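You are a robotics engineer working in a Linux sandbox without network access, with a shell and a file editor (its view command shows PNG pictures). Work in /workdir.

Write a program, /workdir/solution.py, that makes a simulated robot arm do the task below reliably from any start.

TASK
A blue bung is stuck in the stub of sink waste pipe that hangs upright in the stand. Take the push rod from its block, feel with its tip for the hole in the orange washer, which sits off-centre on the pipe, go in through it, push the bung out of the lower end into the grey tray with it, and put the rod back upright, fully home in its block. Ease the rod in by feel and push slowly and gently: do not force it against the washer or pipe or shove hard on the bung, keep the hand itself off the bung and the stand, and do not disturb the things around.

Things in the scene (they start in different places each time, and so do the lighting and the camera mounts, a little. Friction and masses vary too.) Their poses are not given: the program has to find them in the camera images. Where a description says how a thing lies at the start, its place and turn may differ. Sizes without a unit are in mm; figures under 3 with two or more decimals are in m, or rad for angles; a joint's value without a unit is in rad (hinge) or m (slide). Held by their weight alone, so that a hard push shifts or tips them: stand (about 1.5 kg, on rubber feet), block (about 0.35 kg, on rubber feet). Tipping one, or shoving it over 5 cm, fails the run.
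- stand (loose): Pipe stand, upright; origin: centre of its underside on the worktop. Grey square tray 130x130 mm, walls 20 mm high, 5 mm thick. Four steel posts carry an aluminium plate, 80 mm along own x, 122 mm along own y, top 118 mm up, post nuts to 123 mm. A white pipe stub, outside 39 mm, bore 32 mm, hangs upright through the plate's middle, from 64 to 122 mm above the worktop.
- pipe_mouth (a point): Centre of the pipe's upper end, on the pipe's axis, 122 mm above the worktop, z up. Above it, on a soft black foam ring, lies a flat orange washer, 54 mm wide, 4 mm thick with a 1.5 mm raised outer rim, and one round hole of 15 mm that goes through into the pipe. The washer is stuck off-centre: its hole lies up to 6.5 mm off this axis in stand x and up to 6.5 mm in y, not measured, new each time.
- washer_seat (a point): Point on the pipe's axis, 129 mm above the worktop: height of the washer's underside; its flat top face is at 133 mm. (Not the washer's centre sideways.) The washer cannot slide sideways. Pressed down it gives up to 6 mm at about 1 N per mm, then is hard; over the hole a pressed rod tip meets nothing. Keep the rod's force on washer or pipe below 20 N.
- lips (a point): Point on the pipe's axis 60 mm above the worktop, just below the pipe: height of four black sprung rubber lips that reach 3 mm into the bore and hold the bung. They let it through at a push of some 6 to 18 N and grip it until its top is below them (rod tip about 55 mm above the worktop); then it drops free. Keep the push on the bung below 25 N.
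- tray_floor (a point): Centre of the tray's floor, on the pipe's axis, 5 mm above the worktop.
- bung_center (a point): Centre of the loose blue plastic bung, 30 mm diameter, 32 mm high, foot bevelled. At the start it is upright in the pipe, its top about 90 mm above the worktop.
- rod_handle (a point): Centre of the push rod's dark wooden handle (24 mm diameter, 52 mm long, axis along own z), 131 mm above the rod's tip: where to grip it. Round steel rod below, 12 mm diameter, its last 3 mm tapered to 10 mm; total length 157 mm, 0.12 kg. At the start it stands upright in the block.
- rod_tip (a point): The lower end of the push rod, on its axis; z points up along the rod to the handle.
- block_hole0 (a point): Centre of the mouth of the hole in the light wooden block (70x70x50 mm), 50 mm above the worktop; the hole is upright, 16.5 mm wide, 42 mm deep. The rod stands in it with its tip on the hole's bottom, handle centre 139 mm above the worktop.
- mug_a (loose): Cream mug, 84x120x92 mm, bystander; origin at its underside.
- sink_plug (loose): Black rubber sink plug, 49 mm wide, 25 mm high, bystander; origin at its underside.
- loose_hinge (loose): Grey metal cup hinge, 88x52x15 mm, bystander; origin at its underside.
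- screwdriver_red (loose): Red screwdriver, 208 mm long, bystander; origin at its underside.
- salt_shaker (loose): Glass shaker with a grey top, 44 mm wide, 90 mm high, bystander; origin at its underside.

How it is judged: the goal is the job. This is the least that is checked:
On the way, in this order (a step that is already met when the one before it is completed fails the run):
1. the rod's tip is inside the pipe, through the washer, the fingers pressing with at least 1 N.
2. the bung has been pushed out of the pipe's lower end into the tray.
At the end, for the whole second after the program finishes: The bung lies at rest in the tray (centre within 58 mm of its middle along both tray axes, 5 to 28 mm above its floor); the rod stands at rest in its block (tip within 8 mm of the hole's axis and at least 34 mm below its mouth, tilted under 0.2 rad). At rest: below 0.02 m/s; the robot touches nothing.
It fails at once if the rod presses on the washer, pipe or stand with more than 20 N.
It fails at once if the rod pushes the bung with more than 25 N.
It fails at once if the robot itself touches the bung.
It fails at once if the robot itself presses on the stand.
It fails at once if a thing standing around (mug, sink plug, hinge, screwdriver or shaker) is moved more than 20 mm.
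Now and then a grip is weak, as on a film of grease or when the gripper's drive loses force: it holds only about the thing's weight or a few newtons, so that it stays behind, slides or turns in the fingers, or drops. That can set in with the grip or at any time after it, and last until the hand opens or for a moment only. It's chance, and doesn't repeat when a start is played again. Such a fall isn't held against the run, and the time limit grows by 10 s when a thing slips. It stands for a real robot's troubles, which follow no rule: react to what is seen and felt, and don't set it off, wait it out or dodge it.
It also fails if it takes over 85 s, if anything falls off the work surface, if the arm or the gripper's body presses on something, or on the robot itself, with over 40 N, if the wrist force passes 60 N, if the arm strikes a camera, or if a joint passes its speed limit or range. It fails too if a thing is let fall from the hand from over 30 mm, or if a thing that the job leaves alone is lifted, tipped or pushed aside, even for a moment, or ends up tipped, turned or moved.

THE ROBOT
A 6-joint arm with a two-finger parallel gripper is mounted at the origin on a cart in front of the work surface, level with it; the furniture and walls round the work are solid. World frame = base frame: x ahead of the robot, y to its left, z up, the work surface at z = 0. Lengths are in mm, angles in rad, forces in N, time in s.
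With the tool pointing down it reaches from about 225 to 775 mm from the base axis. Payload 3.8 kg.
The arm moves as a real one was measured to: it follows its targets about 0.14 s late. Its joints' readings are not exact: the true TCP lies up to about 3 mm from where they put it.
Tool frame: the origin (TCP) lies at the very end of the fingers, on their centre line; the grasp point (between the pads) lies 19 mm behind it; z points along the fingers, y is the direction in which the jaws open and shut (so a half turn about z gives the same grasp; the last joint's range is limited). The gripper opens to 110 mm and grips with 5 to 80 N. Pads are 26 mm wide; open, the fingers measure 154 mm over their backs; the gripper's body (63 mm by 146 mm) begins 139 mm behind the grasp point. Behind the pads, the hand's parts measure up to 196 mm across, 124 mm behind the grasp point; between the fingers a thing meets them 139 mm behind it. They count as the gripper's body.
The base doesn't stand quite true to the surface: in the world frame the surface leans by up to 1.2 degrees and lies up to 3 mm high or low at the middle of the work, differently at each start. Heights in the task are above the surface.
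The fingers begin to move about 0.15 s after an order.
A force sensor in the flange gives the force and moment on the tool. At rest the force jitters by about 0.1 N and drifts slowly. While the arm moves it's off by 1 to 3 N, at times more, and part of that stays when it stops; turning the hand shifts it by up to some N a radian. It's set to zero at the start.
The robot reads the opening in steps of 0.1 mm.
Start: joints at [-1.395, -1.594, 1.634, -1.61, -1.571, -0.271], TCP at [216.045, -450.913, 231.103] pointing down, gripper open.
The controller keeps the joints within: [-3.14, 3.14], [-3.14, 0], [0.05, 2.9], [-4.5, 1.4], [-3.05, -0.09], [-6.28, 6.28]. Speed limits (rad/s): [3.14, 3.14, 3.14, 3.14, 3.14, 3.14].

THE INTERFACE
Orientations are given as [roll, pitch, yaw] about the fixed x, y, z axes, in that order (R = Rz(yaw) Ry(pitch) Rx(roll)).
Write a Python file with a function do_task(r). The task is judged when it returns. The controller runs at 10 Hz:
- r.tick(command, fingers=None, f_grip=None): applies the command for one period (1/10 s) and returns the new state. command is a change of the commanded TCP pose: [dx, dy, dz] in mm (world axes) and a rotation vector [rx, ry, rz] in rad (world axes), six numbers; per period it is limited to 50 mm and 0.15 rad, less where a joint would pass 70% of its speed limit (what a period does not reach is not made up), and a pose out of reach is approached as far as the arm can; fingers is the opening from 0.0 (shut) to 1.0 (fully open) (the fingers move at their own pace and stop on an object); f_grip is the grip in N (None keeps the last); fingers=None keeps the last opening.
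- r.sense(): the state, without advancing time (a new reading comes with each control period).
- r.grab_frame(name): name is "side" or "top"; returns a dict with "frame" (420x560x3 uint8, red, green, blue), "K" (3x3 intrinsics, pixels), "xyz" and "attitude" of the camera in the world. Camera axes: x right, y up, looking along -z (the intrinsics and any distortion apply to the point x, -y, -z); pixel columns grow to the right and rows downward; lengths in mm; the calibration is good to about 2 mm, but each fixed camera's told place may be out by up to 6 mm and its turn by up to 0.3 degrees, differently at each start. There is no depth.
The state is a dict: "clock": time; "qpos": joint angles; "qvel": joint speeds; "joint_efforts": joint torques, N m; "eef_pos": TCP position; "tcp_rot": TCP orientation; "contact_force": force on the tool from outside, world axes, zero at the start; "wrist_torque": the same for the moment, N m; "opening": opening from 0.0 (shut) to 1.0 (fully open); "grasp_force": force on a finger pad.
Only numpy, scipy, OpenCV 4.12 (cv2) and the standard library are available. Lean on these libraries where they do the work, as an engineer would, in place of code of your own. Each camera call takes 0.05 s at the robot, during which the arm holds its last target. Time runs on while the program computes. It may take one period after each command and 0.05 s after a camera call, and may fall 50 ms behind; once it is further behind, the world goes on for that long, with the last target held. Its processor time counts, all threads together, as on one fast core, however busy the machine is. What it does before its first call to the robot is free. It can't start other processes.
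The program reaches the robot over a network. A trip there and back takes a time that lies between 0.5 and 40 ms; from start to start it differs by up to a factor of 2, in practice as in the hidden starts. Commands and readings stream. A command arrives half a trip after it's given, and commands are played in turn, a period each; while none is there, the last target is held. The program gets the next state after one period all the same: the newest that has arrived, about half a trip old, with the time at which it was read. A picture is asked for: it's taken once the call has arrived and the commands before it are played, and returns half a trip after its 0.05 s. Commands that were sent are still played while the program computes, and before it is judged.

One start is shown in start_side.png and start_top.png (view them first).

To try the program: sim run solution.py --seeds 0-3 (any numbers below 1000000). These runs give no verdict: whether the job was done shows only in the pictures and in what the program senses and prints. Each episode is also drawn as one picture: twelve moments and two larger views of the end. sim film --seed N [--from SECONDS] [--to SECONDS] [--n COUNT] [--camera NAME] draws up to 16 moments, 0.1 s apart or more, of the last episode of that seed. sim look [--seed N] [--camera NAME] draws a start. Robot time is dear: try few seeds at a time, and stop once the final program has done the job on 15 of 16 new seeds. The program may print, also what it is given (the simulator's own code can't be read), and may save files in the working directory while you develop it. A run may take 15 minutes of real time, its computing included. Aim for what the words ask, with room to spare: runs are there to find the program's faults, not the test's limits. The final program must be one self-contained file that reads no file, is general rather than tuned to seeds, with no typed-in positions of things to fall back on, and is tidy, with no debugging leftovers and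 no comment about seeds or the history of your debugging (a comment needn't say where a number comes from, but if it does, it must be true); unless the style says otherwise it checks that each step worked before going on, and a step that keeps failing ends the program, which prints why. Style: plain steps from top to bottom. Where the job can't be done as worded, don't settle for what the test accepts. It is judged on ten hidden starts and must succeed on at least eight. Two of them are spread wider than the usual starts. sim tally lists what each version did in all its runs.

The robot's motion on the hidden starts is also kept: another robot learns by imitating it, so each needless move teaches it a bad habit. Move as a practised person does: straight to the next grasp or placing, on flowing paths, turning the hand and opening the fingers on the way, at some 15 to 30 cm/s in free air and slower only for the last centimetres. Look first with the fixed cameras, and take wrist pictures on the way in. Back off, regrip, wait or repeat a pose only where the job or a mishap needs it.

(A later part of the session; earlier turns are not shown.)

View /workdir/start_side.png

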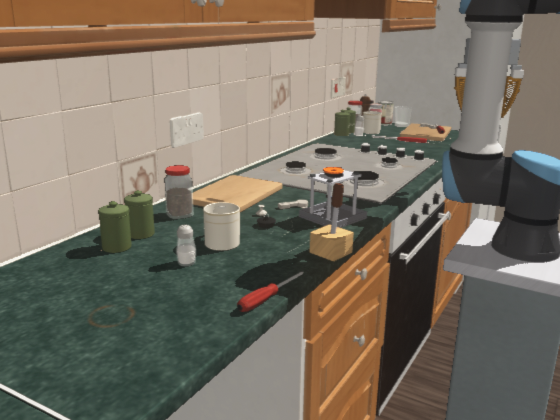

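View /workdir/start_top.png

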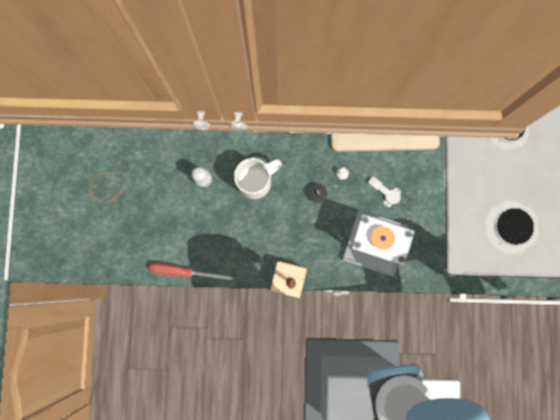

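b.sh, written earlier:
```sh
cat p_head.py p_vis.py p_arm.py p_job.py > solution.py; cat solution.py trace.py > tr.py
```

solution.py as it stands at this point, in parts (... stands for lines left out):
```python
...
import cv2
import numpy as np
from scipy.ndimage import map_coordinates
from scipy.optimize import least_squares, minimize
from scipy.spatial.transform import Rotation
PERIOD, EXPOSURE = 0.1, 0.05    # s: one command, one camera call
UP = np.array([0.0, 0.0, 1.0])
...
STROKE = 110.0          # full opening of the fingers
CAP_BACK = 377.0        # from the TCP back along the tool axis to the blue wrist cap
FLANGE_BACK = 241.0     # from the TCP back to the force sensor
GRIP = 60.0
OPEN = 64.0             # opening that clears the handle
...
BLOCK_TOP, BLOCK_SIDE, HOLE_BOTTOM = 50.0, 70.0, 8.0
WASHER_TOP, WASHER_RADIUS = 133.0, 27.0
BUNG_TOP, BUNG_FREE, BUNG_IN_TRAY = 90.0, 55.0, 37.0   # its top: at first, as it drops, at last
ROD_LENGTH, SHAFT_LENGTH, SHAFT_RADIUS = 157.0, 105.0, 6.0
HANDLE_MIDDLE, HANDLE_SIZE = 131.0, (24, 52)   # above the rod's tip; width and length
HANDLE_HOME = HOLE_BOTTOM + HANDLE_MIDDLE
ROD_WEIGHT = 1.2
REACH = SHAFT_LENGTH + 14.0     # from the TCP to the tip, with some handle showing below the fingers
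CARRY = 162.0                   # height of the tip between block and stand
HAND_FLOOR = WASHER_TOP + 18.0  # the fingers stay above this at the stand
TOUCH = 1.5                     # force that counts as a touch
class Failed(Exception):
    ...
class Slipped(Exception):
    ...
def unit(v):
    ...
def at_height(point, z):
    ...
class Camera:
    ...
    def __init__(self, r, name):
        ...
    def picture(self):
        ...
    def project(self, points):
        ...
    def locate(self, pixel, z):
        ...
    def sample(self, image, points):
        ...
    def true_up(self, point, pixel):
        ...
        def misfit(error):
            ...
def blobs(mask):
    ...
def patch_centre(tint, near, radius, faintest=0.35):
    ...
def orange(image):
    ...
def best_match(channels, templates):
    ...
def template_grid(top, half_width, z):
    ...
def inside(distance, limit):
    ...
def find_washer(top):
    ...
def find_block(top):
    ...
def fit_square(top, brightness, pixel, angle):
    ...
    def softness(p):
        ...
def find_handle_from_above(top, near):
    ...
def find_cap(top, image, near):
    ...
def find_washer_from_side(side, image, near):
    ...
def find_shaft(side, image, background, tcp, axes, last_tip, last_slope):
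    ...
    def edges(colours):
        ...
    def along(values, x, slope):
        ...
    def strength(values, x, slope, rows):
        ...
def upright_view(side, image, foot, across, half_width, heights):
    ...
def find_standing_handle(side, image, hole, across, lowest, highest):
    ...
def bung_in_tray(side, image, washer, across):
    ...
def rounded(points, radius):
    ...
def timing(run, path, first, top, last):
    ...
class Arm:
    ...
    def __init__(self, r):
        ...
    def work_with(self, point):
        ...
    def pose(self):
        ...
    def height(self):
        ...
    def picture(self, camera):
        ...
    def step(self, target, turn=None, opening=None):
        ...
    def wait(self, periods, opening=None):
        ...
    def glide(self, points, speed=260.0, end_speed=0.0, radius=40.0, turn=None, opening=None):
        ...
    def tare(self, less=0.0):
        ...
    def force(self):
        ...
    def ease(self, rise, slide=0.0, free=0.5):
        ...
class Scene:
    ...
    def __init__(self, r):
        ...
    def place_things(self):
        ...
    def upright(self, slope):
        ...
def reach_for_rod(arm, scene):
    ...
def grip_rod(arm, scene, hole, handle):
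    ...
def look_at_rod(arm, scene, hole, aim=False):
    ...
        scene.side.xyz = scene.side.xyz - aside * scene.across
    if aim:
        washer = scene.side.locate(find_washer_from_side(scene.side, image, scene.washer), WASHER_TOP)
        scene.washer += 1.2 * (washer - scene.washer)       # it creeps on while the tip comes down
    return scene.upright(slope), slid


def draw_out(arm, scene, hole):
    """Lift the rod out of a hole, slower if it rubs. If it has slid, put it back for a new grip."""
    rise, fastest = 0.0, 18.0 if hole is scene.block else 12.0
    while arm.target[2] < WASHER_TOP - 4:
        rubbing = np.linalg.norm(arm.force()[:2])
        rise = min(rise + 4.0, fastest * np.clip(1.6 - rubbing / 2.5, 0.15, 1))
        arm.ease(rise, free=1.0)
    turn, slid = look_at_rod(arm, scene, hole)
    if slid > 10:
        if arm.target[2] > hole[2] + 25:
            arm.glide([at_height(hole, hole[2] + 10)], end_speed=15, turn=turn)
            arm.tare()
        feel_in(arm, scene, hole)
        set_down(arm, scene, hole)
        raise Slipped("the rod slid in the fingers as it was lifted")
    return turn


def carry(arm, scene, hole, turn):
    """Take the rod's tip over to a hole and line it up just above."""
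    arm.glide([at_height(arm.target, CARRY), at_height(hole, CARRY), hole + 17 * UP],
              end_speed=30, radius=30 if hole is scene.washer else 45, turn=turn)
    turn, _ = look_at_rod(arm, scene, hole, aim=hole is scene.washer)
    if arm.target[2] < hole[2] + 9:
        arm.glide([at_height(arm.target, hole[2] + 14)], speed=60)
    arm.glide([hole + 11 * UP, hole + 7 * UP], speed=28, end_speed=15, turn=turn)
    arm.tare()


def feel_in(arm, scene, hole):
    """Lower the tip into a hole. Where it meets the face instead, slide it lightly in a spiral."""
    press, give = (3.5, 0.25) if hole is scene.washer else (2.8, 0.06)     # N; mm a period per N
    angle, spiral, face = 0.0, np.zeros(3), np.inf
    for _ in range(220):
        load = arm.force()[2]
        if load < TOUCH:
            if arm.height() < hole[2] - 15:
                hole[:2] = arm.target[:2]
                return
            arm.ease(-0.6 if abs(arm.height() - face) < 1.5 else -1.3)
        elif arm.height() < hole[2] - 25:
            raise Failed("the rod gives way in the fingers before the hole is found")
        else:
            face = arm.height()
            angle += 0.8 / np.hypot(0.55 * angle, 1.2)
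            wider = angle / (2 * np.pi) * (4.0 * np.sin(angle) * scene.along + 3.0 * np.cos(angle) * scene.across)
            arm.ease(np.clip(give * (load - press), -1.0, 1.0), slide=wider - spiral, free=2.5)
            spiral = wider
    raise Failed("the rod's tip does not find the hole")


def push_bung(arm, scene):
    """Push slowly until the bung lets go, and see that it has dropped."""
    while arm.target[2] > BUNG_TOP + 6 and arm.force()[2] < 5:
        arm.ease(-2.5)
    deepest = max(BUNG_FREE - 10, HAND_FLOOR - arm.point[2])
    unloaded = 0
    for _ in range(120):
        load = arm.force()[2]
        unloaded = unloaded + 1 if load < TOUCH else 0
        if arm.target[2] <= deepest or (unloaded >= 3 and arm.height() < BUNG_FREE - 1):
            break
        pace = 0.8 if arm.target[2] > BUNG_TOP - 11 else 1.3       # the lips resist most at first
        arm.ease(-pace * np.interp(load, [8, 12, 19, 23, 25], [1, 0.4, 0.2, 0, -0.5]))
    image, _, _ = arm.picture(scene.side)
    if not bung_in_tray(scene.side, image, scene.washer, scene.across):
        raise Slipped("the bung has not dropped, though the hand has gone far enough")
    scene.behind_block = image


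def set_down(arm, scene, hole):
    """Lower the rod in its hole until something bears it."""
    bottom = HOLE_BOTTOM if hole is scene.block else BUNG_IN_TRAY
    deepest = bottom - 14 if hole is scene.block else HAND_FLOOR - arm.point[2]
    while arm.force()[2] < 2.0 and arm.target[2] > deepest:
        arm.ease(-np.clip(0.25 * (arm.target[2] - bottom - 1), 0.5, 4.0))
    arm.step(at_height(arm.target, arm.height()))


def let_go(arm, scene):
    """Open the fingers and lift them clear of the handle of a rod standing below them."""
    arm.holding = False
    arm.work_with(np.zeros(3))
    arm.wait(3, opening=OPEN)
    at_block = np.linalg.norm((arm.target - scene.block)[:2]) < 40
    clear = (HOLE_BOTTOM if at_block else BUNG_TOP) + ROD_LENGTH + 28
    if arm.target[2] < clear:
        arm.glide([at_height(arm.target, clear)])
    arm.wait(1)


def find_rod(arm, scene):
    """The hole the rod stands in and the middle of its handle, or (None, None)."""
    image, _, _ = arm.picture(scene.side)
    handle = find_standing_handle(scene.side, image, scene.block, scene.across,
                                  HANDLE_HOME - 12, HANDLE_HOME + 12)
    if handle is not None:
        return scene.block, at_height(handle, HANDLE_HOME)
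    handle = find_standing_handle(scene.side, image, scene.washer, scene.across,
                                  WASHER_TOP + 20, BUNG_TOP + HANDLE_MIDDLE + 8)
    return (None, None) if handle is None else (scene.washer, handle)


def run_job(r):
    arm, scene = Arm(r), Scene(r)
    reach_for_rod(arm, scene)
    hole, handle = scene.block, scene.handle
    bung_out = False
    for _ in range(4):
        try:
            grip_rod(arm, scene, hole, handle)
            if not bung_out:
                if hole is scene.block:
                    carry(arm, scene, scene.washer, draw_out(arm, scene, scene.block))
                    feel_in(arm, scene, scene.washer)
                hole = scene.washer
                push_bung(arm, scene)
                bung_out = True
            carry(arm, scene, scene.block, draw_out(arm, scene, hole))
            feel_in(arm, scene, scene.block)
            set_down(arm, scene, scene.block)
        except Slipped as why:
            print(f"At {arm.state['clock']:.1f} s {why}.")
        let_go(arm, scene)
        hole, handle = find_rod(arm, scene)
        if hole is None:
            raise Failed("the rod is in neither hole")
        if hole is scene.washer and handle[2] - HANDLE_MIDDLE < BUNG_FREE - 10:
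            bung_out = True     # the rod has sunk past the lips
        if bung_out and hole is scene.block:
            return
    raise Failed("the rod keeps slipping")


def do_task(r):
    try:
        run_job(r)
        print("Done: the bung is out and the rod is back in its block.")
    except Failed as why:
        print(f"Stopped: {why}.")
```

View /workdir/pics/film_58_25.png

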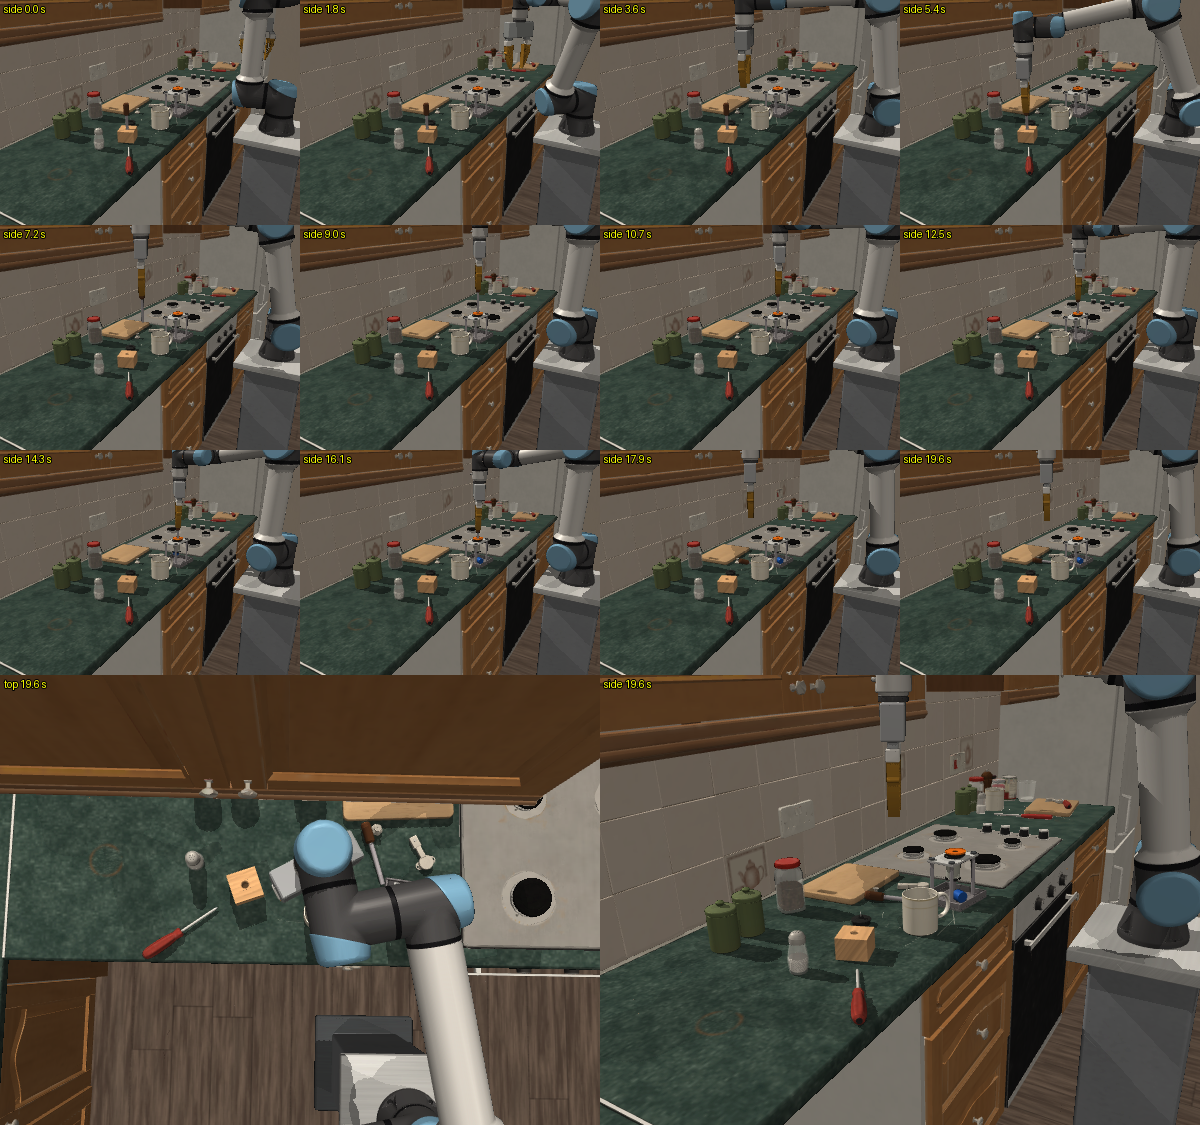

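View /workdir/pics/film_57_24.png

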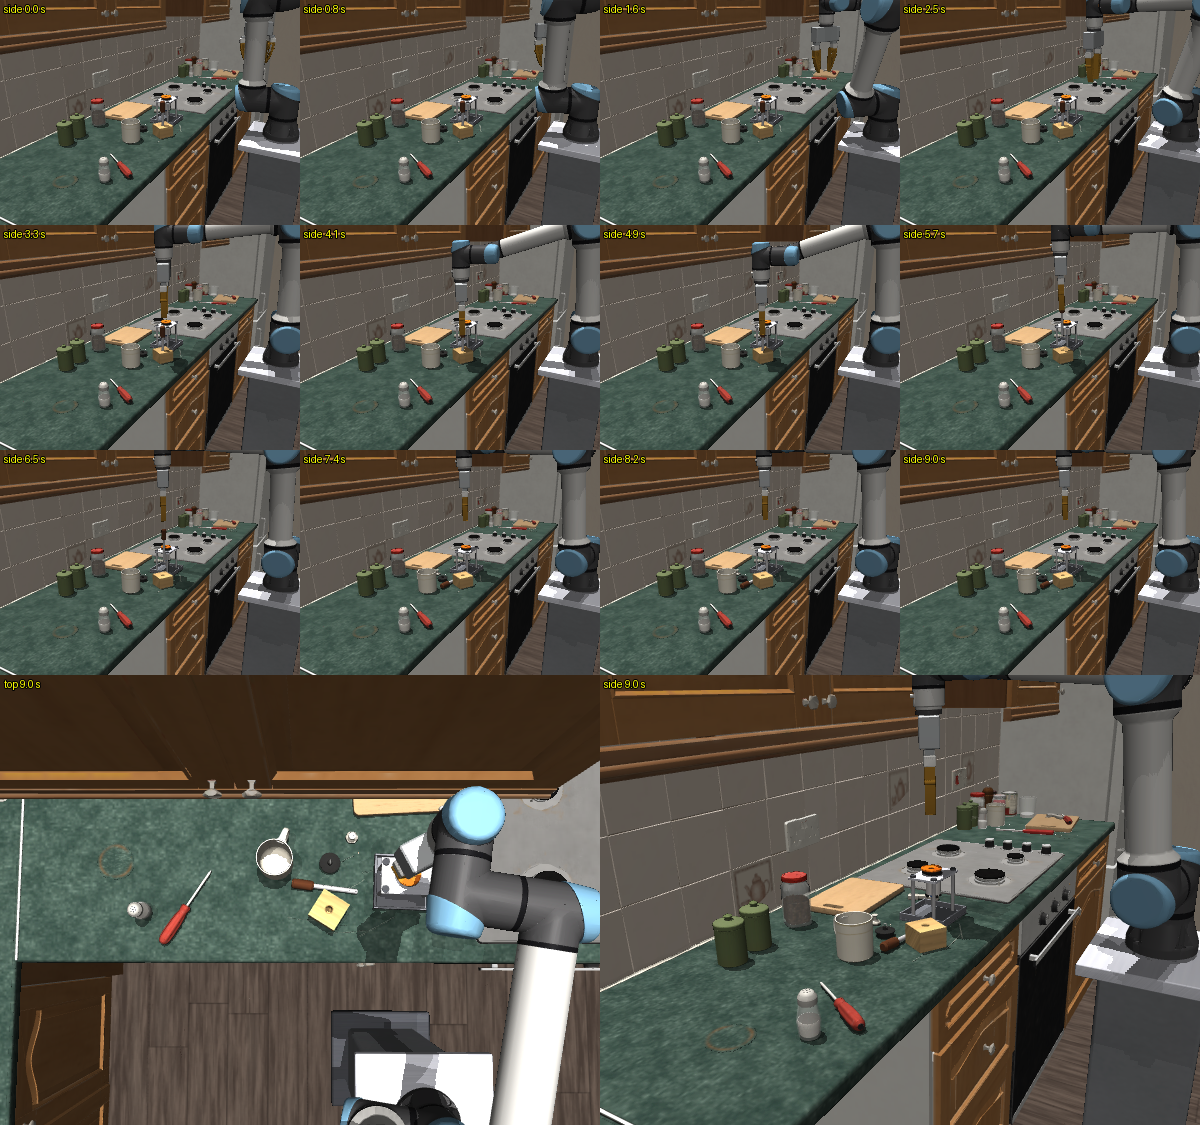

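```bash
cd /workdir; python3 - <<'E'
s=open('p_job.py').read()
a=s.index('def draw_out'); b=s.index('def let_go')
s=s[:a]+'''def draw_out(arm, scene, hole):
    """Lift the rod out of a hole, slower if it rubs. If it has slid, put it back for a new grip."""
    rise, fastest = 0.0, 18.0 if hole is scene.block else 12.0
    while arm.target[2] < WASHER_TOP - 4:
        rubbing = np.linalg.norm(arm.force()[:2])
        rise = min(rise + 4.0, fastest * np.clip(1.6 - rubbing / 2.5, 0.15, 1))
        arm.ease(rise, free=1.0)
    turn, slid = look_at_rod(arm, scene, hole)
    if slid > 12:
        if hole is scene.block:
            arm.glide([arm.target + 5 * UP], turn=turn)
            arm.glide([hole + 17 * UP], end_speed=30)
            enter(arm, scene, hole)
        set_down(arm, scene, hole)
        raise Slipped("the rod slid in the fingers as it was lifted")
    return turn


def carry(arm, scene, hole, turn):
    """Take the rod's tip over to just above a hole."""
    arm.glide([at_height(arm.target, CARRY), at_height(hole, CARRY), hole + 17 * UP],
              end_speed=30, radius=30 if hole is scene.washer else 45, turn=turn)


def feel_in(arm, scene, hole):
    """Lower the tip into a hole; where it meets the face instead, slide it lightly in a spiral.

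    Gives whether it went in.
    """
    press, give = (3.5, 0.25) if hole is scene.washer else (2.8, 0.06)     # N; mm a period per N
    angle, spiral, face = 0.0, np.zeros(3), np.inf
    for _ in range(150):
        force = arm.force()
        if force[2] < TOUCH:
            if arm.height() < hole[2] - 15:
                hole[:2] = arm.target[:2]
                return True
            arm.ease(-0.6 if abs(arm.height() - face) < 1.5 else -1.3)
            continue
        if arm.height() < hole[2] - 25:
            break
        face = arm.height()
        if np.linalg.norm(force[:2]) < 4:
            angle += 0.8 / np.hypot(0.55 * angle, 1.2)
        wider = angle / (2 * np.pi) * (4 * np.sin(angle) * scene.along + 3 * np.cos(angle) * scene.across)
        arm.ease(np.clip(give * (force[2] - press), -1.0, 1.0), slide=wider - spiral, free=2.5)
        spiral = wider
    return False


def enter(arm, scene, hole):
    """Line the tip up over a hole and feel it in."""
    for _ in range(2):
        turn, _ = look_at_rod(arm, scene, hole, aim=hole is scene.washer)
        if arm.target[2] < hole[2] + 9:
            arm.glide([at_height(arm.target, hole[2] + 14)], speed=60)
        arm.glide([hole + 11 * UP, hole + 7 * UP], speed=28, end_speed=15, turn=turn)
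        arm.tare()
        if feel_in(arm, scene, hole):
            return
        arm.glide([at_height(arm.target, hole[2] + 17)], speed=60)
    raise Failed("the rod's tip does not find the hole in the " + ("block" if hole is scene.block else "washer"))


def push_bung(arm, scene):
    """Push slowly until the bung lets go. It must be seen in the tray or have been felt to drop."""
    while arm.target[2] > BUNG_TOP + 6 and arm.force()[2] < 5:
        arm.ease(-2.5)
    deepest = max(BUNG_FREE - 10, HAND_FLOOR - arm.point[2])
    loads = []
    for _ in range(120):
        loads.append(arm.force()[2])
        if arm.target[2] <= deepest or (arm.height() < BUNG_FREE - 1 and max(loads[-3:]) < TOUCH):
            break
        pace = 0.8 if arm.target[2] > BUNG_TOP - 11 else 1.3       # the lips resist most at first
        arm.ease(-pace * np.interp(loads[-1], [8, 12, 19, 23, 25], [1, 0.4, 0.2, 0, -0.5]))
    felt_drop = np.mean(loads[-3:]) < min(1.0, np.median(loads[-20:-8] or [0.0]) - 2.0)
    image, _, _ = arm.picture(scene.side)
    scene.behind_block = image
    if not (bung_in_tray(scene.side, image, scene.washer, scene.across) or felt_drop):
        set_down(arm, scene, scene.washer)
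        raise Slipped("the push has not got the bung out")


def set_down(arm, scene, hole):
    """Lower the rod in its hole until something bears it."""
    bottom = HOLE_BOTTOM if hole is scene.block else BUNG_IN_TRAY
    deepest = bottom - 14 if hole is scene.block else HAND_FLOOR - arm.point[2]
    while arm.target[2] > deepest:
        to_go = arm.target[2] - bottom
        if arm.force()[2] > (2.0 if to_go < 10 else 4.0):
            break
        arm.ease(-np.clip(0.25 * (to_go - 1), 0.5, 3.0))
    arm.step(at_height(arm.target, arm.height()))


'''+s[b:]
a=s.index('def run_job')
s=s[:a]+'''def run_job(r):
    """The job, taken up again from wherever the rod stands if the grip lets it down."""
    arm, scene = Arm(r), Scene(r)
    reach_for_rod(arm, scene)
    hole, handle, bung_out = scene.block, scene.handle, False
    for _ in range(4):
        try:
            grip_rod(arm, scene, hole, handle)
            if hole is scene.block:
                turn = draw_out(arm, scene, scene.block)
                carry(arm, scene, scene.washer, turn)
                enter(arm, scene, scene.washer)
            if not bung_out:
                push_bung(arm, scene)
                bung_out = True
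            turn = draw_out(arm, scene, scene.washer)
            carry(arm, scene, scene.block, turn)
            enter(arm, scene, scene.block)
            set_down(arm, scene, scene.block)
        except Slipped as why:
            print(f"At {arm.state['clock']:.1f} s {why}.")
        let_go(arm, scene)
        hole, handle = find_rod(arm, scene)
        if hole is scene.block and bung_out:
            return
        if hole is scene.washer and handle[2] - HANDLE_MIDDLE < BUNG_FREE - 10:
            bung_out = True     # the rod has sunk past the lips
    raise Failed("four grips in a row have not done the job")


def do_task(r):
    try:
        run_job(r)
        print("Done: the bung is out and the rod is back in its block.")
    except Failed as why:
        print(f"Stopped: {why}.")
'''
s=s.replace('''middle of its handle, or (None, None)."""''','''middle of its handle."""''')
s=s.replace('''    return (None, None) if handle is None else (scene.washer, handle)
''','''    if handle is None:
        raise Failed("the rod stands neither in its block nor in the pipe, so it has fallen")
    return scene.washer, handle
''')
open('p_job.py','w').write(s)
E
sh b.sh; cat solution.py
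```

```text
"""Push the bung out of the waste pipe with the push rod, then put the rod back.

The top camera finds block, rod and washer and is trued up on the blue cap of the
arm's wrist. The jaws close along the side camera's line of sight, so the one way
the rod can sit askew in them is the way that camera sees best. Both holes are
entered by feel. Lengths in mm, forces in N, angles in rad.
"""
import cv2
import numpy as np
from scipy.ndimage import map_coordinates
from scipy.optimize import least_squares, minimize
from scipy.spatial.transform import Rotation

PERIOD, EXPOSURE = 0.1, 0.05    # s: one command, one camera call
UP = np.array([0.0, 0.0, 1.0])

# The robot
STROKE = 110.0          # full opening of the fingers
CAP_BACK = 377.0        # from the TCP back along the tool axis to the blue wrist cap
FLANGE_BACK = 241.0     # from the TCP back to the force sensor
GRIP = 60.0
OPEN = 64.0             # opening that clears the handle

# The things; heights are above the worktop
BLOCK_TOP, BLOCK_SIDE, HOLE_BOTTOM = 50.0, 70.0, 8.0
WASHER_TOP, WASHER_RADIUS = 133.0, 27.0
BUNG_TOP, BUNG_FREE, BUNG_IN_TRAY = 90.0, 55.0, 37.0   # its top: at first, as it drops, at last
ROD_LENGTH, SHAFT_LENGTH, SHAFT_RADIUS = 157.0, 105.0, 6.0
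HANDLE_MIDDLE, HANDLE_SIZE = 131.0, (24, 52)   # above the rod's tip; width and length
HANDLE_HOME = HOLE_BOTTOM + HANDLE_MIDDLE
ROD_WEIGHT = 1.2

REACH = SHAFT_LENGTH + 14.0     # from the TCP to the tip, with some handle showing below the fingers
CARRY = 162.0                   # height of the tip between block and stand
HAND_FLOOR = WASHER_TOP + 18.0  # the fingers stay above this at the stand
TOUCH = 1.5                     # force that counts as a touch


class Failed(Exception):
    """A step did not work and the job cannot go on."""


class Slipped(Exception):
    """The rod has left the fingers, or must be gripped afresh where it stands."""


def unit(v):
    return v / np.linalg.norm(v)


def at_height(point, z):
    return np.array([point[0], point[1], z])


# ---------------------------------------------------------------- seeing

class Camera:
    """A fixed camera, whose told pose is trued up on a point of known place."""

    def __init__(self, r, name):
        self.r, self.name = r, name
        shot = r.grab_frame(name)
        self.first = shot["frame"].astype(np.float32)
        self.K = np.array(shot["K"])
        self.told_xyz = np.array(shot["xyz"])
        self.told_axes = Rotation.from_euler("xyz", shot["attitude"]).as_matrix() * [1, -1, -1]
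        self.xyz, self.axes = self.told_xyz, self.told_axes

    def picture(self):
        return self.r.grab_frame(self.name)["frame"].astype(np.float32)

    def project(self, points):
        p = (np.asarray(points) - self.xyz) @ self.axes @ self.K.T
        return p[..., :2] / p[..., 2:]

    def locate(self, pixel, z):
        """The point at height z that is seen at a pixel."""
        ray = self.axes @ np.linalg.solve(self.K, [pixel[0], pixel[1], 1.0])
        return self.xyz + ray * (z - self.xyz[2]) / ray[2]

    def sample(self, image, points):
        """The image's values where a grid of world points is seen."""
        pixels = self.project(points).astype(np.float32)
        return cv2.remap(image, pixels[..., 0], pixels[..., 1], cv2.INTER_LINEAR,
                         borderMode=cv2.BORDER_REPLICATE)

    def true_up(self, point, pixel):
        """Take the likeliest pose near the told one that shows the point at the pixel."""
        def misfit(error):
            self.xyz = self.told_xyz + 3.5 * error[:3]
            self.axes = Rotation.from_rotvec(0.003 * error[3:]).as_matrix() @ self.told_axes
            return np.r_[(self.project(point) - pixel) / 0.3, error]
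        misfit(least_squares(misfit, np.zeros(6), method="lm").x)


def blobs(mask):
    """The outlines of the patches in a mask."""
    return cv2.findContours(mask.astype(np.uint8), cv2.RETR_EXTERNAL, cv2.CHAIN_APPROX_NONE)[0]


def patch_centre(tint, near, radius, faintest=0.35):
    """Sub-pixel centre of the patch of a tint that is nearest a pixel, or None.

    The patch's edge is put at half the local strength of the tint, so that a shadow
    across it does not move the centre.
    """
    zoom, size = 4, 2 * radius + 1
    crop = cv2.getRectSubPix(tint, (size, size), (float(near[0]), float(near[1])))
    crop -= np.median(crop)
    edge = np.maximum(0.5 * cv2.dilate(crop, np.ones((3, 3))), faintest * crop.max())
    patches = [cv2.moments(cv2.convexHull(outline))
               for outline in blobs(cv2.resize(crop - edge, None, fx=zoom, fy=zoom) > 0)]
    offsets = [(np.array([m["m10"], m["m01"]]) / m["m00"] + 0.5) / zoom - size / 2
               for m in patches if m["m00"] > (zoom * radius / 2.5) ** 2]
    return near + min(offsets, key=np.linalg.norm) if offsets else None


def orange(image):
    return image[..., 0] - image[..., 2]


def best_match(channels, templates):
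    """Score and pixel of the place where image channels best correlate with their templates."""
    score = sum(cv2.matchTemplate(channel, template.astype(np.float32), cv2.TM_CCOEFF_NORMED)
                for channel, template in zip(channels, templates)) / len(channels)
    _, best, _, corner = cv2.minMaxLoc(score)
    return best, np.array(corner, float) + len(templates[0]) // 2


def template_grid(top, half_width, z):
    """Each pixel's place in mm, as x + iy, in a square template of something at height z."""
    pixel = (top.xyz[2] - z) / top.K[0, 0]
    steps = np.arange(-round(half_width / pixel), round(half_width / pixel) + 1) * pixel
    return steps + 1j * steps[:, None]


def inside(distance, limit):
    return np.clip((limit - distance) / 4 + 0.5, 0, 1)


def find_washer(top):
    """Pixel of the washer's middle: an orange ring on a bright plate."""
    radius = np.abs(template_grid(top, WASHER_RADIUS + 5, WASHER_TOP))
    disc = inside(radius, WASHER_RADIUS)
    ring = disc - inside(radius, 7.5)
    score, pixel = best_match([orange(top.first), top.first[..., 2].copy()], [ring, -disc])
    pixel = patch_centre(orange(top.first), pixel, 17) if score > 0.5 else None
    if pixel is None:
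        raise Failed("the top camera does not show the washer")
    return pixel


def find_block(top):
    """Pixel of the middle of the block's top: a bright, warm square with a dark spot."""
    grid = template_grid(top, 0.7 * BLOCK_SIDE, BLOCK_TOP)
    red = top.first[..., 0].copy()
    matches = []
    for angle in np.arange(6) * np.pi / 12:
        turned = grid * np.exp(-1j * angle)
        square = inside(np.maximum(np.abs(turned.real), np.abs(turned.imag)), BLOCK_SIDE / 2)
        spotted = square - 0.6 * inside(np.abs(grid), HANDLE_SIZE[0] / 2)
        matches.append((*best_match([red, orange(top.first)], [spotted, square]), angle))
    score, pixel, angle = max(matches, key=lambda match: match[0])
    if score < 0.5:
        raise Failed("the top camera does not show the block")
    return fit_square(top, red, pixel, angle)


def fit_square(top, brightness, pixel, angle):
    """Lay the block's square on the sharpest bright-to-dark edges; gives its middle pixel."""
    half = BLOCK_SIDE / 2 * top.K[0, 0] / (top.xyz[2] - BLOCK_TOP)
    along = np.linspace(-0.8, 0.8, 13)[:, None] * half

    def softness(p):
        out = np.exp(1j * (p[2] / half + np.arange(4) * np.pi / 2))
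        edge = p[0] + 1j * p[1] + out * (half + 1j * along)
        inner, outer = (map_coordinates(brightness, [q.imag, q.real], order=1)
                        for q in (edge - out, edge + out))
        return -np.sqrt(np.maximum(inner - outer, 0) + 5).sum()

    start = np.array([*pixel, angle * half])
    simplex = np.vstack([start, start + np.eye(3)])
    return minimize(softness, start, method="Nelder-Mead",
                    options={"initial_simplex": simplex, "xatol": 0.03, "fatol": 0.1}).x[:2]


def find_handle_from_above(top, near):
    """Pixel of the middle of the upright rod's red-brown handle."""
    red, green, _ = cv2.split(top.first)
    pixel = patch_centre((red - green) / (red + green + 1), top.project(near), 12, faintest=0.5)
    if pixel is None:
        raise Failed("the top camera does not show the rod in its block")
    return pixel


def find_cap(top, image, near):
    """Pixel of the middle of the blue cap on the arm's wrist."""
    guess = top.project(near)
    pixel = patch_centre(-orange(image), guess, 44)
    if pixel is None or np.linalg.norm(pixel - guess) > 13:
        raise Failed("the top camera does not show the wrist's cap")
    return pixel


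def find_washer_from_side(side, image, near):
    """Pixel of the washer's middle, told from wood behind it by its deeper colour."""
    deep = cv2.dilate((image[..., 0] > 2.1 * image[..., 2]).astype(np.uint8), np.ones((5, 5)))
    pixel = patch_centre(orange(image) * deep, side.project(near), 19, faintest=0.25)
    if pixel is None:
        raise Failed("the side camera does not show the washer")
    return pixel


def find_shaft(side, image, background, tcp, axes, last_tip, last_slope):
    """The rod's tip in the tool frame and the slope dx/dz of its shaft, or None.

    The shaft is the pair of edges, a shaft's width apart, that the background does not
    have and that leads up between the fingers. It begins where the brown of finger and
    handle ends. In case of doubt it lies as it last did.
    """
    step, middle = 0.5, 65.0
    xs, zs = np.arange(-60, 60.1, step), np.arange(-12.0, 150.0, 1.5)
    grid = tcp + xs[None, :, None] * axes[:, 0] + zs[:, None, None] * axes[:, 2]
    strip = side.sample(image, grid)

    def edges(colours):
        return np.linalg.norm(np.roll(colours, 3, axis=1) - np.roll(colours, -3, axis=1), axis=2)

    def along(values, x, slope):
        """The values on every row along lines, each given by its slope and its x in the middle."""
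        columns = (x[..., None] + slope[..., None] * (zs - middle) - xs[0]) / step
        return values[np.arange(len(zs)), np.clip(np.rint(columns).astype(int), 0, len(xs) - 1)]

    def strength(values, x, slope, rows):
        left, right = (along(values, x + aside, slope)[..., rows].mean(axis=-1)
                       for aside in (-SHAFT_RADIUS, SHAFT_RADIUS))
        return np.sqrt(left * right)

    now = edges(strip)
    new = np.maximum(now - 1.1 * edges(side.sample(background, grid)), 0)
    x, slope = (a.ravel() for a in np.meshgrid(np.arange(-30, 30.1), np.arange(-0.3, 0.301, 0.025)))
    clarity = strength(np.minimum(new, 30), x, slope, (zs > 25) & (zs < 115))
    last_x = last_tip[0] + last_slope * (middle - last_tip[2])
    as_last = np.exp(-((x - last_x) / 4) ** 2 - ((slope - last_slope) / 0.06) ** 2)
    best = np.argmax(clarity * (1 + as_last) * (np.abs(x - slope * (middle + 10)) < 13))
    if clarity[best] < 7:
        return None

    colour = along(strip, x[best], slope[best])
    brown = np.clip(orange(colour) / (colour[:, 0] + colour[:, 2] + 1) / 0.16 - 1, -1, 1)
    start = zs[np.argmax(np.cumsum(brown[zs < 70]))]
    end = start + SHAFT_LENGTH + 3.5                        # the handle's rounded end looks short

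    fresh = cv2.GaussianBlur(np.sqrt(now) * (new > 0.3 * now), (9, 1), 1.5)
    x, slope = (a.ravel() for a in np.meshgrid(x[best] + np.arange(-2.5, 2.6, 0.25),
                                               slope[best] + np.arange(-0.05, 0.051, 0.005)))
    best = np.argmax(strength(fresh, x, slope, (zs > start + 3) & (zs < end - 12)))
    slope = slope[best] ** 3 / (slope[best] ** 2 + 0.02 ** 2)   # under a pixel it is mostly noise
    return np.array([x[best] + slope * (end - middle), 0.0, end]), slope


def upright_view(side, image, foot, across, half_width, heights):
    """The side picture on a 1 mm grid in the upright plane through `foot`."""
    xs = np.arange(-half_width, half_width + 1.0)
    return side.sample(image, at_height(foot, 0) + xs[None, :, None] * across + heights[:, None, None] * UP)


def find_standing_handle(side, image, hole, across, lowest, highest):
    """The middle of the handle of a rod standing in a hole, within a range of heights, or None."""
    width, length = HANDLE_SIZE
    heights = np.arange(lowest - length, highest + length)
    red, green, blue = cv2.split(upright_view(side, image, hole, across, 50, heights))
    brown = ((red > 1.21 * green) & (blue > 0.55 * green) & (green < 100)).astype(np.float32)
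    match = 2 * cv2.blur(brown, (width + 1, length + 1)) - cv2.blur(brown, (width + 13, length + 13))
    _, best, _, (column, row) = cv2.minMaxLoc(cv2.GaussianBlur(match, (0, 0), 2)[length:-length])
    return at_height(hole, lowest + row) + (column - 50) * across if best > 0.85 else None


def bung_in_tray(side, image, washer, across):
    """Whether something blue shows that is clear of the pipe, or lower than a bung can hang."""
    heights = np.arange(-15.0, 62.0)
    red, green, blue = cv2.split(upright_view(side, image, washer, across, 90, heights))
    for outline in blobs((blue > 1.6 * red) & (blue > 1.3 * green) & (blue > 30)):
        rows = heights[outline[:, 0, 1]]
        if cv2.contourArea(outline) > 25 and (rows.max() < 44 or rows.min() < 17):
            return True
    return False


# ---------------------------------------------------------------- moving

def rounded(points, radius):
    """A dense path through the points with its corners rounded off."""
    path = [points[0]]
    t = np.linspace(0, 1, 16)[:, None]
    for a, b, c in zip(points, points[1:], points[2:]):
        entry = b + unit(a - b + 1e-9) * min(radius, np.linalg.norm(path[-1] - b))
        leave = b + unit(c - b + 1e-9) * min(radius, np.linalg.norm(c - b) * (1 if c is points[-1] else 0.5))
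        path.extend((1 - t) ** 2 * entry + 2 * t * (1 - t) * b + t ** 2 * leave)
    path = np.array(path + [points[-1]])
    run = np.r_[0, np.cumsum(np.linalg.norm(np.diff(path, axis=0), axis=1))]
    even = np.linspace(0, run[-1], max(int(run[-1] / 2), 10))
    return even, np.column_stack([np.interp(even, run, axis) for axis in path.T])


def timing(run, path, first, top, last):
    """The time at each point of a path, with limits on speed and acceleration."""
    accel = 600.0
    bend = np.linalg.norm(np.gradient(np.gradient(path, run, axis=0), run, axis=0), axis=1)
    limit = np.minimum(top ** 2, accel / (bend + 1e-9))
    limit[0], limit[-1] = min(first, top) ** 2, last ** 2
    speed = np.sqrt((limit + 2 * accel * np.abs(run[:, None] - run)).min(axis=1))
    return np.r_[0, np.cumsum(2 * np.diff(run) / (speed[1:] + speed[:-1]))]


class Arm:
    """Steers one working point of the hand: the TCP, or the tip of the rod when it is held."""

    def __init__(self, r):
        self.r = r
        self.state = r.sense()
        self.target, axes = self.pose()         # target: of the working point
        self.turn = Rotation.from_matrix(axes)
        self.point = np.zeros(3)                # the working point in the tool frame
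        self.speed = 0.0
        self.holding = False
        self.readings = []
        self.zero = np.zeros(6)

    def work_with(self, point):
        self.target = self.target + self.turn.apply(point - self.point)
        self.point = np.array(point, float)

    def pose(self):
        """The TCP's place and the tool's axes as last read."""
        return np.array(self.state["eef_pos"]), Rotation.from_euler("xyz", self.state["tcp_rot"]).as_matrix()

    def height(self):
        """How high the working point is."""
        tcp, axes = self.pose()
        return (tcp + axes @ self.point)[2]

    def picture(self, camera):
        """A picture, with the TCP's place and the tool's axes at the moment it was taken."""
        (before, _), then = self.pose(), self.state["clock"]
        image = camera.picture()
        self.state = self.r.sense()
        after, axes = self.pose()
        late = min(EXPOSURE / max(self.state["clock"] - then, 1e-6), 1.0)
        return image, after + late * (before - after), axes

    def step(self, target, turn=None, opening=None):
        """One control period."""
        turn = self.turn if turn is None else turn
        shift = (target - turn.apply(self.point)) - (self.target - self.turn.apply(self.point))
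        fingers = None if opening is None else opening / STROKE
        self.state = self.r.tick([*shift, *(turn * self.turn.inv()).as_rotvec()], fingers, GRIP)
        self.speed = np.linalg.norm(target - self.target) / PERIOD
        self.target, self.turn = np.array(target), turn
        self.readings.append(np.r_[self.state["contact_force"], self.state["wrist_torque"]])
        if self.holding and self.state["opening"] * STROKE < 0.6 * HANDLE_SIZE[0]:
            raise Slipped("the fingers have lost the handle")

    def wait(self, periods, opening=None):
        for _ in range(periods):
            self.step(self.target, opening=opening)

    def glide(self, points, speed=260.0, end_speed=0.0, radius=40.0, turn=None, opening=None):
        """Follow a smooth path through the points, turning the hand on the way."""
        run, path = rounded([self.target] + [np.array(p, float) for p in points], radius)
        start = self.turn
        swing = np.zeros(3) if turn is None else (turn * start.inv()).as_rotvec()
        times = timing(run, path, self.speed, speed, end_speed)
        turning = max(1.5 * np.linalg.norm(swing), 2 * np.sqrt(np.linalg.norm(swing)))
        count = int(np.ceil(max(times[-1], turning) / PERIOD))
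        for share in np.arange(1, count + 1) / count:
            target = np.array([np.interp(share * times[-1], times, axis) for axis in path.T])
            eased = share * share * (3 - 2 * share)
            self.step(target, Rotation.from_rotvec(eased * swing) * start, opening)
        self.speed = end_speed

    def tare(self, less=0.0):
        """Take the last few readings as no force, less a weight about to be taken up."""
        self.zero = np.mean(self.readings[-3:], axis=0)
        self.zero[2] -= less

    def force(self):
        """The force on the rod's tip. Its sideways part comes from the moment, which is steadier."""
        _, _, fz, mx, my, _ = self.readings[-1] - self.zero
        x, y, z = self.turn.apply(self.point + [0, 0, FLANGE_BACK]) / 1000
        return np.array([(my + x * fz) / z, (y * fz - mx) / z, fz])

    def ease(self, rise, slide=0.0, free=0.5):
        """One period up or down, giving way to any sideways force beyond `free`."""
        sideways = at_height(self.force(), 0)
        size = np.linalg.norm(sideways) + 1e-9
        give = sideways / size * np.clip(0.08 * (size - free), 0, 0.6)
        self.step(self.target + give + slide + rise * UP)


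# ---------------------------------------------------------------- the steps

class Scene:
    """Where the things are, as far as the cameras and the rod's tip have told."""

    def __init__(self, r):
        self.top, self.side = Camera(r, "top"), Camera(r, "side")
        self.behind_block = self.side.first     # side picture of what is behind a rod over the block
        block = find_block(self.top)
        near = at_height(self.top.locate(block, BLOCK_TOP), HANDLE_HOME)
        self.pixels = block, find_washer(self.top), find_handle_from_above(self.top, near)
        self.place_things()
        self.along = unit(at_height((self.block + self.washer) / 2 - self.side.xyz, 0))
        self.across = np.cross(self.along, UP)
        self.down = Rotation.from_matrix(np.column_stack([self.across, -self.along, -UP]))

    def place_things(self):
        heights = BLOCK_TOP, WASHER_TOP, HANDLE_HOME
        self.block, self.washer, self.handle = map(self.top.locate, self.pixels, heights)

    def upright(self, slope):
        """The hand's turn that holds upright a rod lying at this slope in the fingers."""
        return self.down * Rotation.from_rotvec([0, -np.arctan(slope), 0])


def reach_for_rod(arm, scene):
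    """Swing over the rod and true up the cameras while the fingers come down round it."""
    arm.glide([at_height(scene.handle, 222), at_height(scene.handle, 162)],
              end_speed=60, turn=scene.down, opening=OPEN)
    image, tcp, axes = arm.picture(scene.top)
    cap = tcp - CAP_BACK * axes[:, 2]
    scene.top.true_up(cap, find_cap(scene.top, image, cap))
    scene.place_things()
    scene.side.true_up(scene.washer, find_washer_from_side(scene.side, scene.side.first, scene.washer))


def grip_rod(arm, scene, hole, handle):
    """Grip the handle of the rod where it stands in a hole, and bring the rod upright."""
    aside = (handle - hole) @ scene.across
    tip_height = handle[2] - HANDLE_MIDDLE
    grasp = at_height(hole + aside * scene.across, tip_height + REACH)
    if hole is scene.washer:
        grasp[2] = max(grasp[2], HAND_FLOOR)
    arm.glide([at_height(grasp, min(grasp[2] + 60, arm.target[2] - 18)), grasp], speed=150, turn=scene.down)
    arm.wait(2, opening=HANDLE_SIZE[0] + 8)
    arm.tare(less=ROD_WEIGHT)
    arm.wait(3, opening=0)
    arm.holding = True
    arm.wait(1)
    if arm.state["grasp_force"] < GRIP / 2:
        raise Slipped("the fingers do not press")

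    lever = HANDLE_MIDDLE if hole is scene.block else max(handle[2] - WASHER_TOP, 60)
    slope = -aside / lever if abs(aside) > 3 else 0.0
    reach = grasp[2] - tip_height
    arm.work_with(np.array([slope * (handle[2] - tip_height), 0, reach]))
    if slope:
        arm.glide([at_height(hole, tip_height + 1)], turn=scene.upright(slope))


def look_at_rod(arm, scene, hole, aim=False):
    """See whether the rod has moved in the fingers, and follow its tip if it has.

    Gives the hand's turn that holds it upright, and how far it has slid out of them. With
    `aim`, the washer is placed anew against the tip, since the stand can creep.
    """
    image, tcp, axes = arm.picture(scene.side)
    background = scene.behind_block if hole is scene.block else scene.side.first
    slope = -np.tan((scene.down.inv() * arm.turn).as_rotvec()[1])
    seen = find_shaft(scene.side, image, background, tcp, axes, arm.point, slope)
    tip, new_slope = (arm.point, slope) if seen is None else seen
    aside, _, slid = tip - arm.point
    if abs(aside) > 5 or abs(slid) > 6.5 or abs(new_slope - slope) > 0.045:
        arm.work_with(tip)
        slope = new_slope
    elif aim:
        scene.side.xyz = scene.side.xyz - aside * scene.across
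    if aim:
        washer = scene.side.locate(find_washer_from_side(scene.side, image, scene.washer), WASHER_TOP)
        scene.washer += 1.2 * (washer - scene.washer)       # it creeps on while the tip comes down
    return scene.upright(slope), slid


def draw_out(arm, scene, hole):
    """Lift the rod out of a hole, slower if it rubs. If it has slid, put it back for a new grip."""
    rise, fastest = 0.0, 18.0 if hole is scene.block else 12.0
    while arm.target[2] < WASHER_TOP - 4:
        rubbing = np.linalg.norm(arm.force()[:2])
        rise = min(rise + 4.0, fastest * np.clip(1.6 - rubbing / 2.5, 0.15, 1))
        arm.ease(rise, free=1.0)
    turn, slid = look_at_rod(arm, scene, hole)
    if slid > 12:
        if hole is scene.block:
            arm.glide([arm.target + 5 * UP], turn=turn)
            arm.glide([hole + 17 * UP], end_speed=30)
            enter(arm, scene, hole)
        set_down(arm, scene, hole)
        raise Slipped("the rod slid in the fingers as it was lifted")
    return turn


def carry(arm, scene, hole, turn):
    """Take the rod's tip over to just above a hole."""
    arm.glide([at_height(arm.target, CARRY), at_height(hole, CARRY), hole + 17 * UP],
              end_speed=30, radius=30 if hole is scene.washer else 45, turn=turn)


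def feel_in(arm, scene, hole):
    """Lower the tip into a hole; where it meets the face instead, slide it lightly in a spiral.

    Gives whether it went in.
    """
    press, give = (3.5, 0.25) if hole is scene.washer else (2.8, 0.06)     # N; mm a period per N
    angle, spiral, face = 0.0, np.zeros(3), np.inf
    for _ in range(150):
        force = arm.force()
        if force[2] < TOUCH:
            if arm.height() < hole[2] - 15:
                hole[:2] = arm.target[:2]
                return True
            arm.ease(-0.6 if abs(arm.height() - face) < 1.5 else -1.3)
            continue
        if arm.height() < hole[2] - 25:
            break
        face = arm.height()
        if np.linalg.norm(force[:2]) < 4:
            angle += 0.8 / np.hypot(0.55 * angle, 1.2)
        wider = angle / (2 * np.pi) * (4 * np.sin(angle) * scene.along + 3 * np.cos(angle) * scene.across)
        arm.ease(np.clip(give * (force[2] - press), -1.0, 1.0), slide=wider - spiral, free=2.5)
        spiral = wider
    return False


def enter(arm, scene, hole):
    """Line the tip up over a hole and feel it in."""
    for _ in range(2):
        turn, _ = look_at_rod(arm, scene, hole, aim=hole is scene.washer)
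        if arm.target[2] < hole[2] + 9:
            arm.glide([at_height(arm.target, hole[2] + 14)], speed=60)
        arm.glide([hole + 11 * UP, hole + 7 * UP], speed=28, end_speed=15, turn=turn)
        arm.tare()
        if feel_in(arm, scene, hole):
            return
        arm.glide([at_height(arm.target, hole[2] + 17)], speed=60)
    raise Failed("the rod's tip does not find the hole in the " + ("block" if hole is scene.block else "washer"))


def push_bung(arm, scene):
    """Push slowly until the bung lets go. It must be seen in the tray or have been felt to drop."""
    while arm.target[2] > BUNG_TOP + 6 and arm.force()[2] < 5:
        arm.ease(-2.5)
    deepest = max(BUNG_FREE - 10, HAND_FLOOR - arm.point[2])
    loads = []
    for _ in range(120):
        loads.append(arm.force()[2])
        if arm.target[2] <= deepest or (arm.height() < BUNG_FREE - 1 and max(loads[-3:]) < TOUCH):
            break
        pace = 0.8 if arm.target[2] > BUNG_TOP - 11 else 1.3       # the lips resist most at first
        arm.ease(-pace * np.interp(loads[-1], [8, 12, 19, 23, 25], [1, 0.4, 0.2, 0, -0.5]))
    felt_drop = np.mean(loads[-3:]) < min(1.0, np.median(loads[-20:-8] or [0.0]) - 2.0)
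    image, _, _ = arm.picture(scene.side)
    scene.behind_block = image
    if not (bung_in_tray(scene.side, image, scene.washer, scene.across) or felt_drop):
        set_down(arm, scene, scene.washer)
        raise Slipped("the push has not got the bung out")


def set_down(arm, scene, hole):
    """Lower the rod in its hole until something bears it."""
    bottom = HOLE_BOTTOM if hole is scene.block else BUNG_IN_TRAY
    deepest = bottom - 14 if hole is scene.block else HAND_FLOOR - arm.point[2]
    while arm.target[2] > deepest:
        to_go = arm.target[2] - bottom
        if arm.force()[2] > (2.0 if to_go < 10 else 4.0):
            break
        arm.ease(-np.clip(0.25 * (to_go - 1), 0.5, 3.0))
    arm.step(at_height(arm.target, arm.height()))


def let_go(arm, scene):
    """Open the fingers and lift them clear of the handle of a rod standing below them."""
    arm.holding = False
    arm.work_with(np.zeros(3))
    arm.wait(3, opening=OPEN)
    at_block = np.linalg.norm((arm.target - scene.block)[:2]) < 40
    clear = (HOLE_BOTTOM if at_block else BUNG_TOP) + ROD_LENGTH + 28
    if arm.target[2] < clear:
        arm.glide([at_height(arm.target, clear)])
    arm.wait(1)


def find_rod(arm, scene):
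    """The hole the rod stands in and the middle of its handle."""
    image, _, _ = arm.picture(scene.side)
    handle = find_standing_handle(scene.side, image, scene.block, scene.across,
                                  HANDLE_HOME - 12, HANDLE_HOME + 12)
    if handle is not None:
        return scene.block, at_height(handle, HANDLE_HOME)
    handle = find_standing_handle(scene.side, image, scene.washer, scene.across,
                                  WASHER_TOP + 20, BUNG_TOP + HANDLE_MIDDLE + 8)
    if handle is None:
        raise Failed("the rod stands neither in its block nor in the pipe, so it has fallen")
    return scene.washer, handle


def run_job(r):
    """The job, taken up again from wherever the rod stands if the grip lets it down."""
    arm, scene = Arm(r), Scene(r)
    reach_for_rod(arm, scene)
    hole, handle, bung_out = scene.block, scene.handle, False
    for _ in range(4):
        try:
            grip_rod(arm, scene, hole, handle)
            if hole is scene.block:
                turn = draw_out(arm, scene, scene.block)
                carry(arm, scene, scene.washer, turn)
                enter(arm, scene, scene.washer)
            if not bung_out:
                push_bung(arm, scene)
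                bung_out = True
            turn = draw_out(arm, scene, scene.washer)
            carry(arm, scene, scene.block, turn)
            enter(arm, scene, scene.block)
            set_down(arm, scene, scene.block)
        except Slipped as why:
            print(f"At {arm.state['clock']:.1f} s {why}.")
        let_go(arm, scene)
        hole, handle = find_rod(arm, scene)
        if hole is scene.block and bung_out:
            return
        if hole is scene.washer and handle[2] - HANDLE_MIDDLE < BUNG_FREE - 10:
            bung_out = True     # the rod has sunk past the lips
    raise Failed("four grips in a row have not done the job")


def do_task(r):
    try:
        run_job(r)
        print("Done: the bung is out and the rod is back in its block.")
    except Failed as why:
        print(f"Stopped: {why}.")
```

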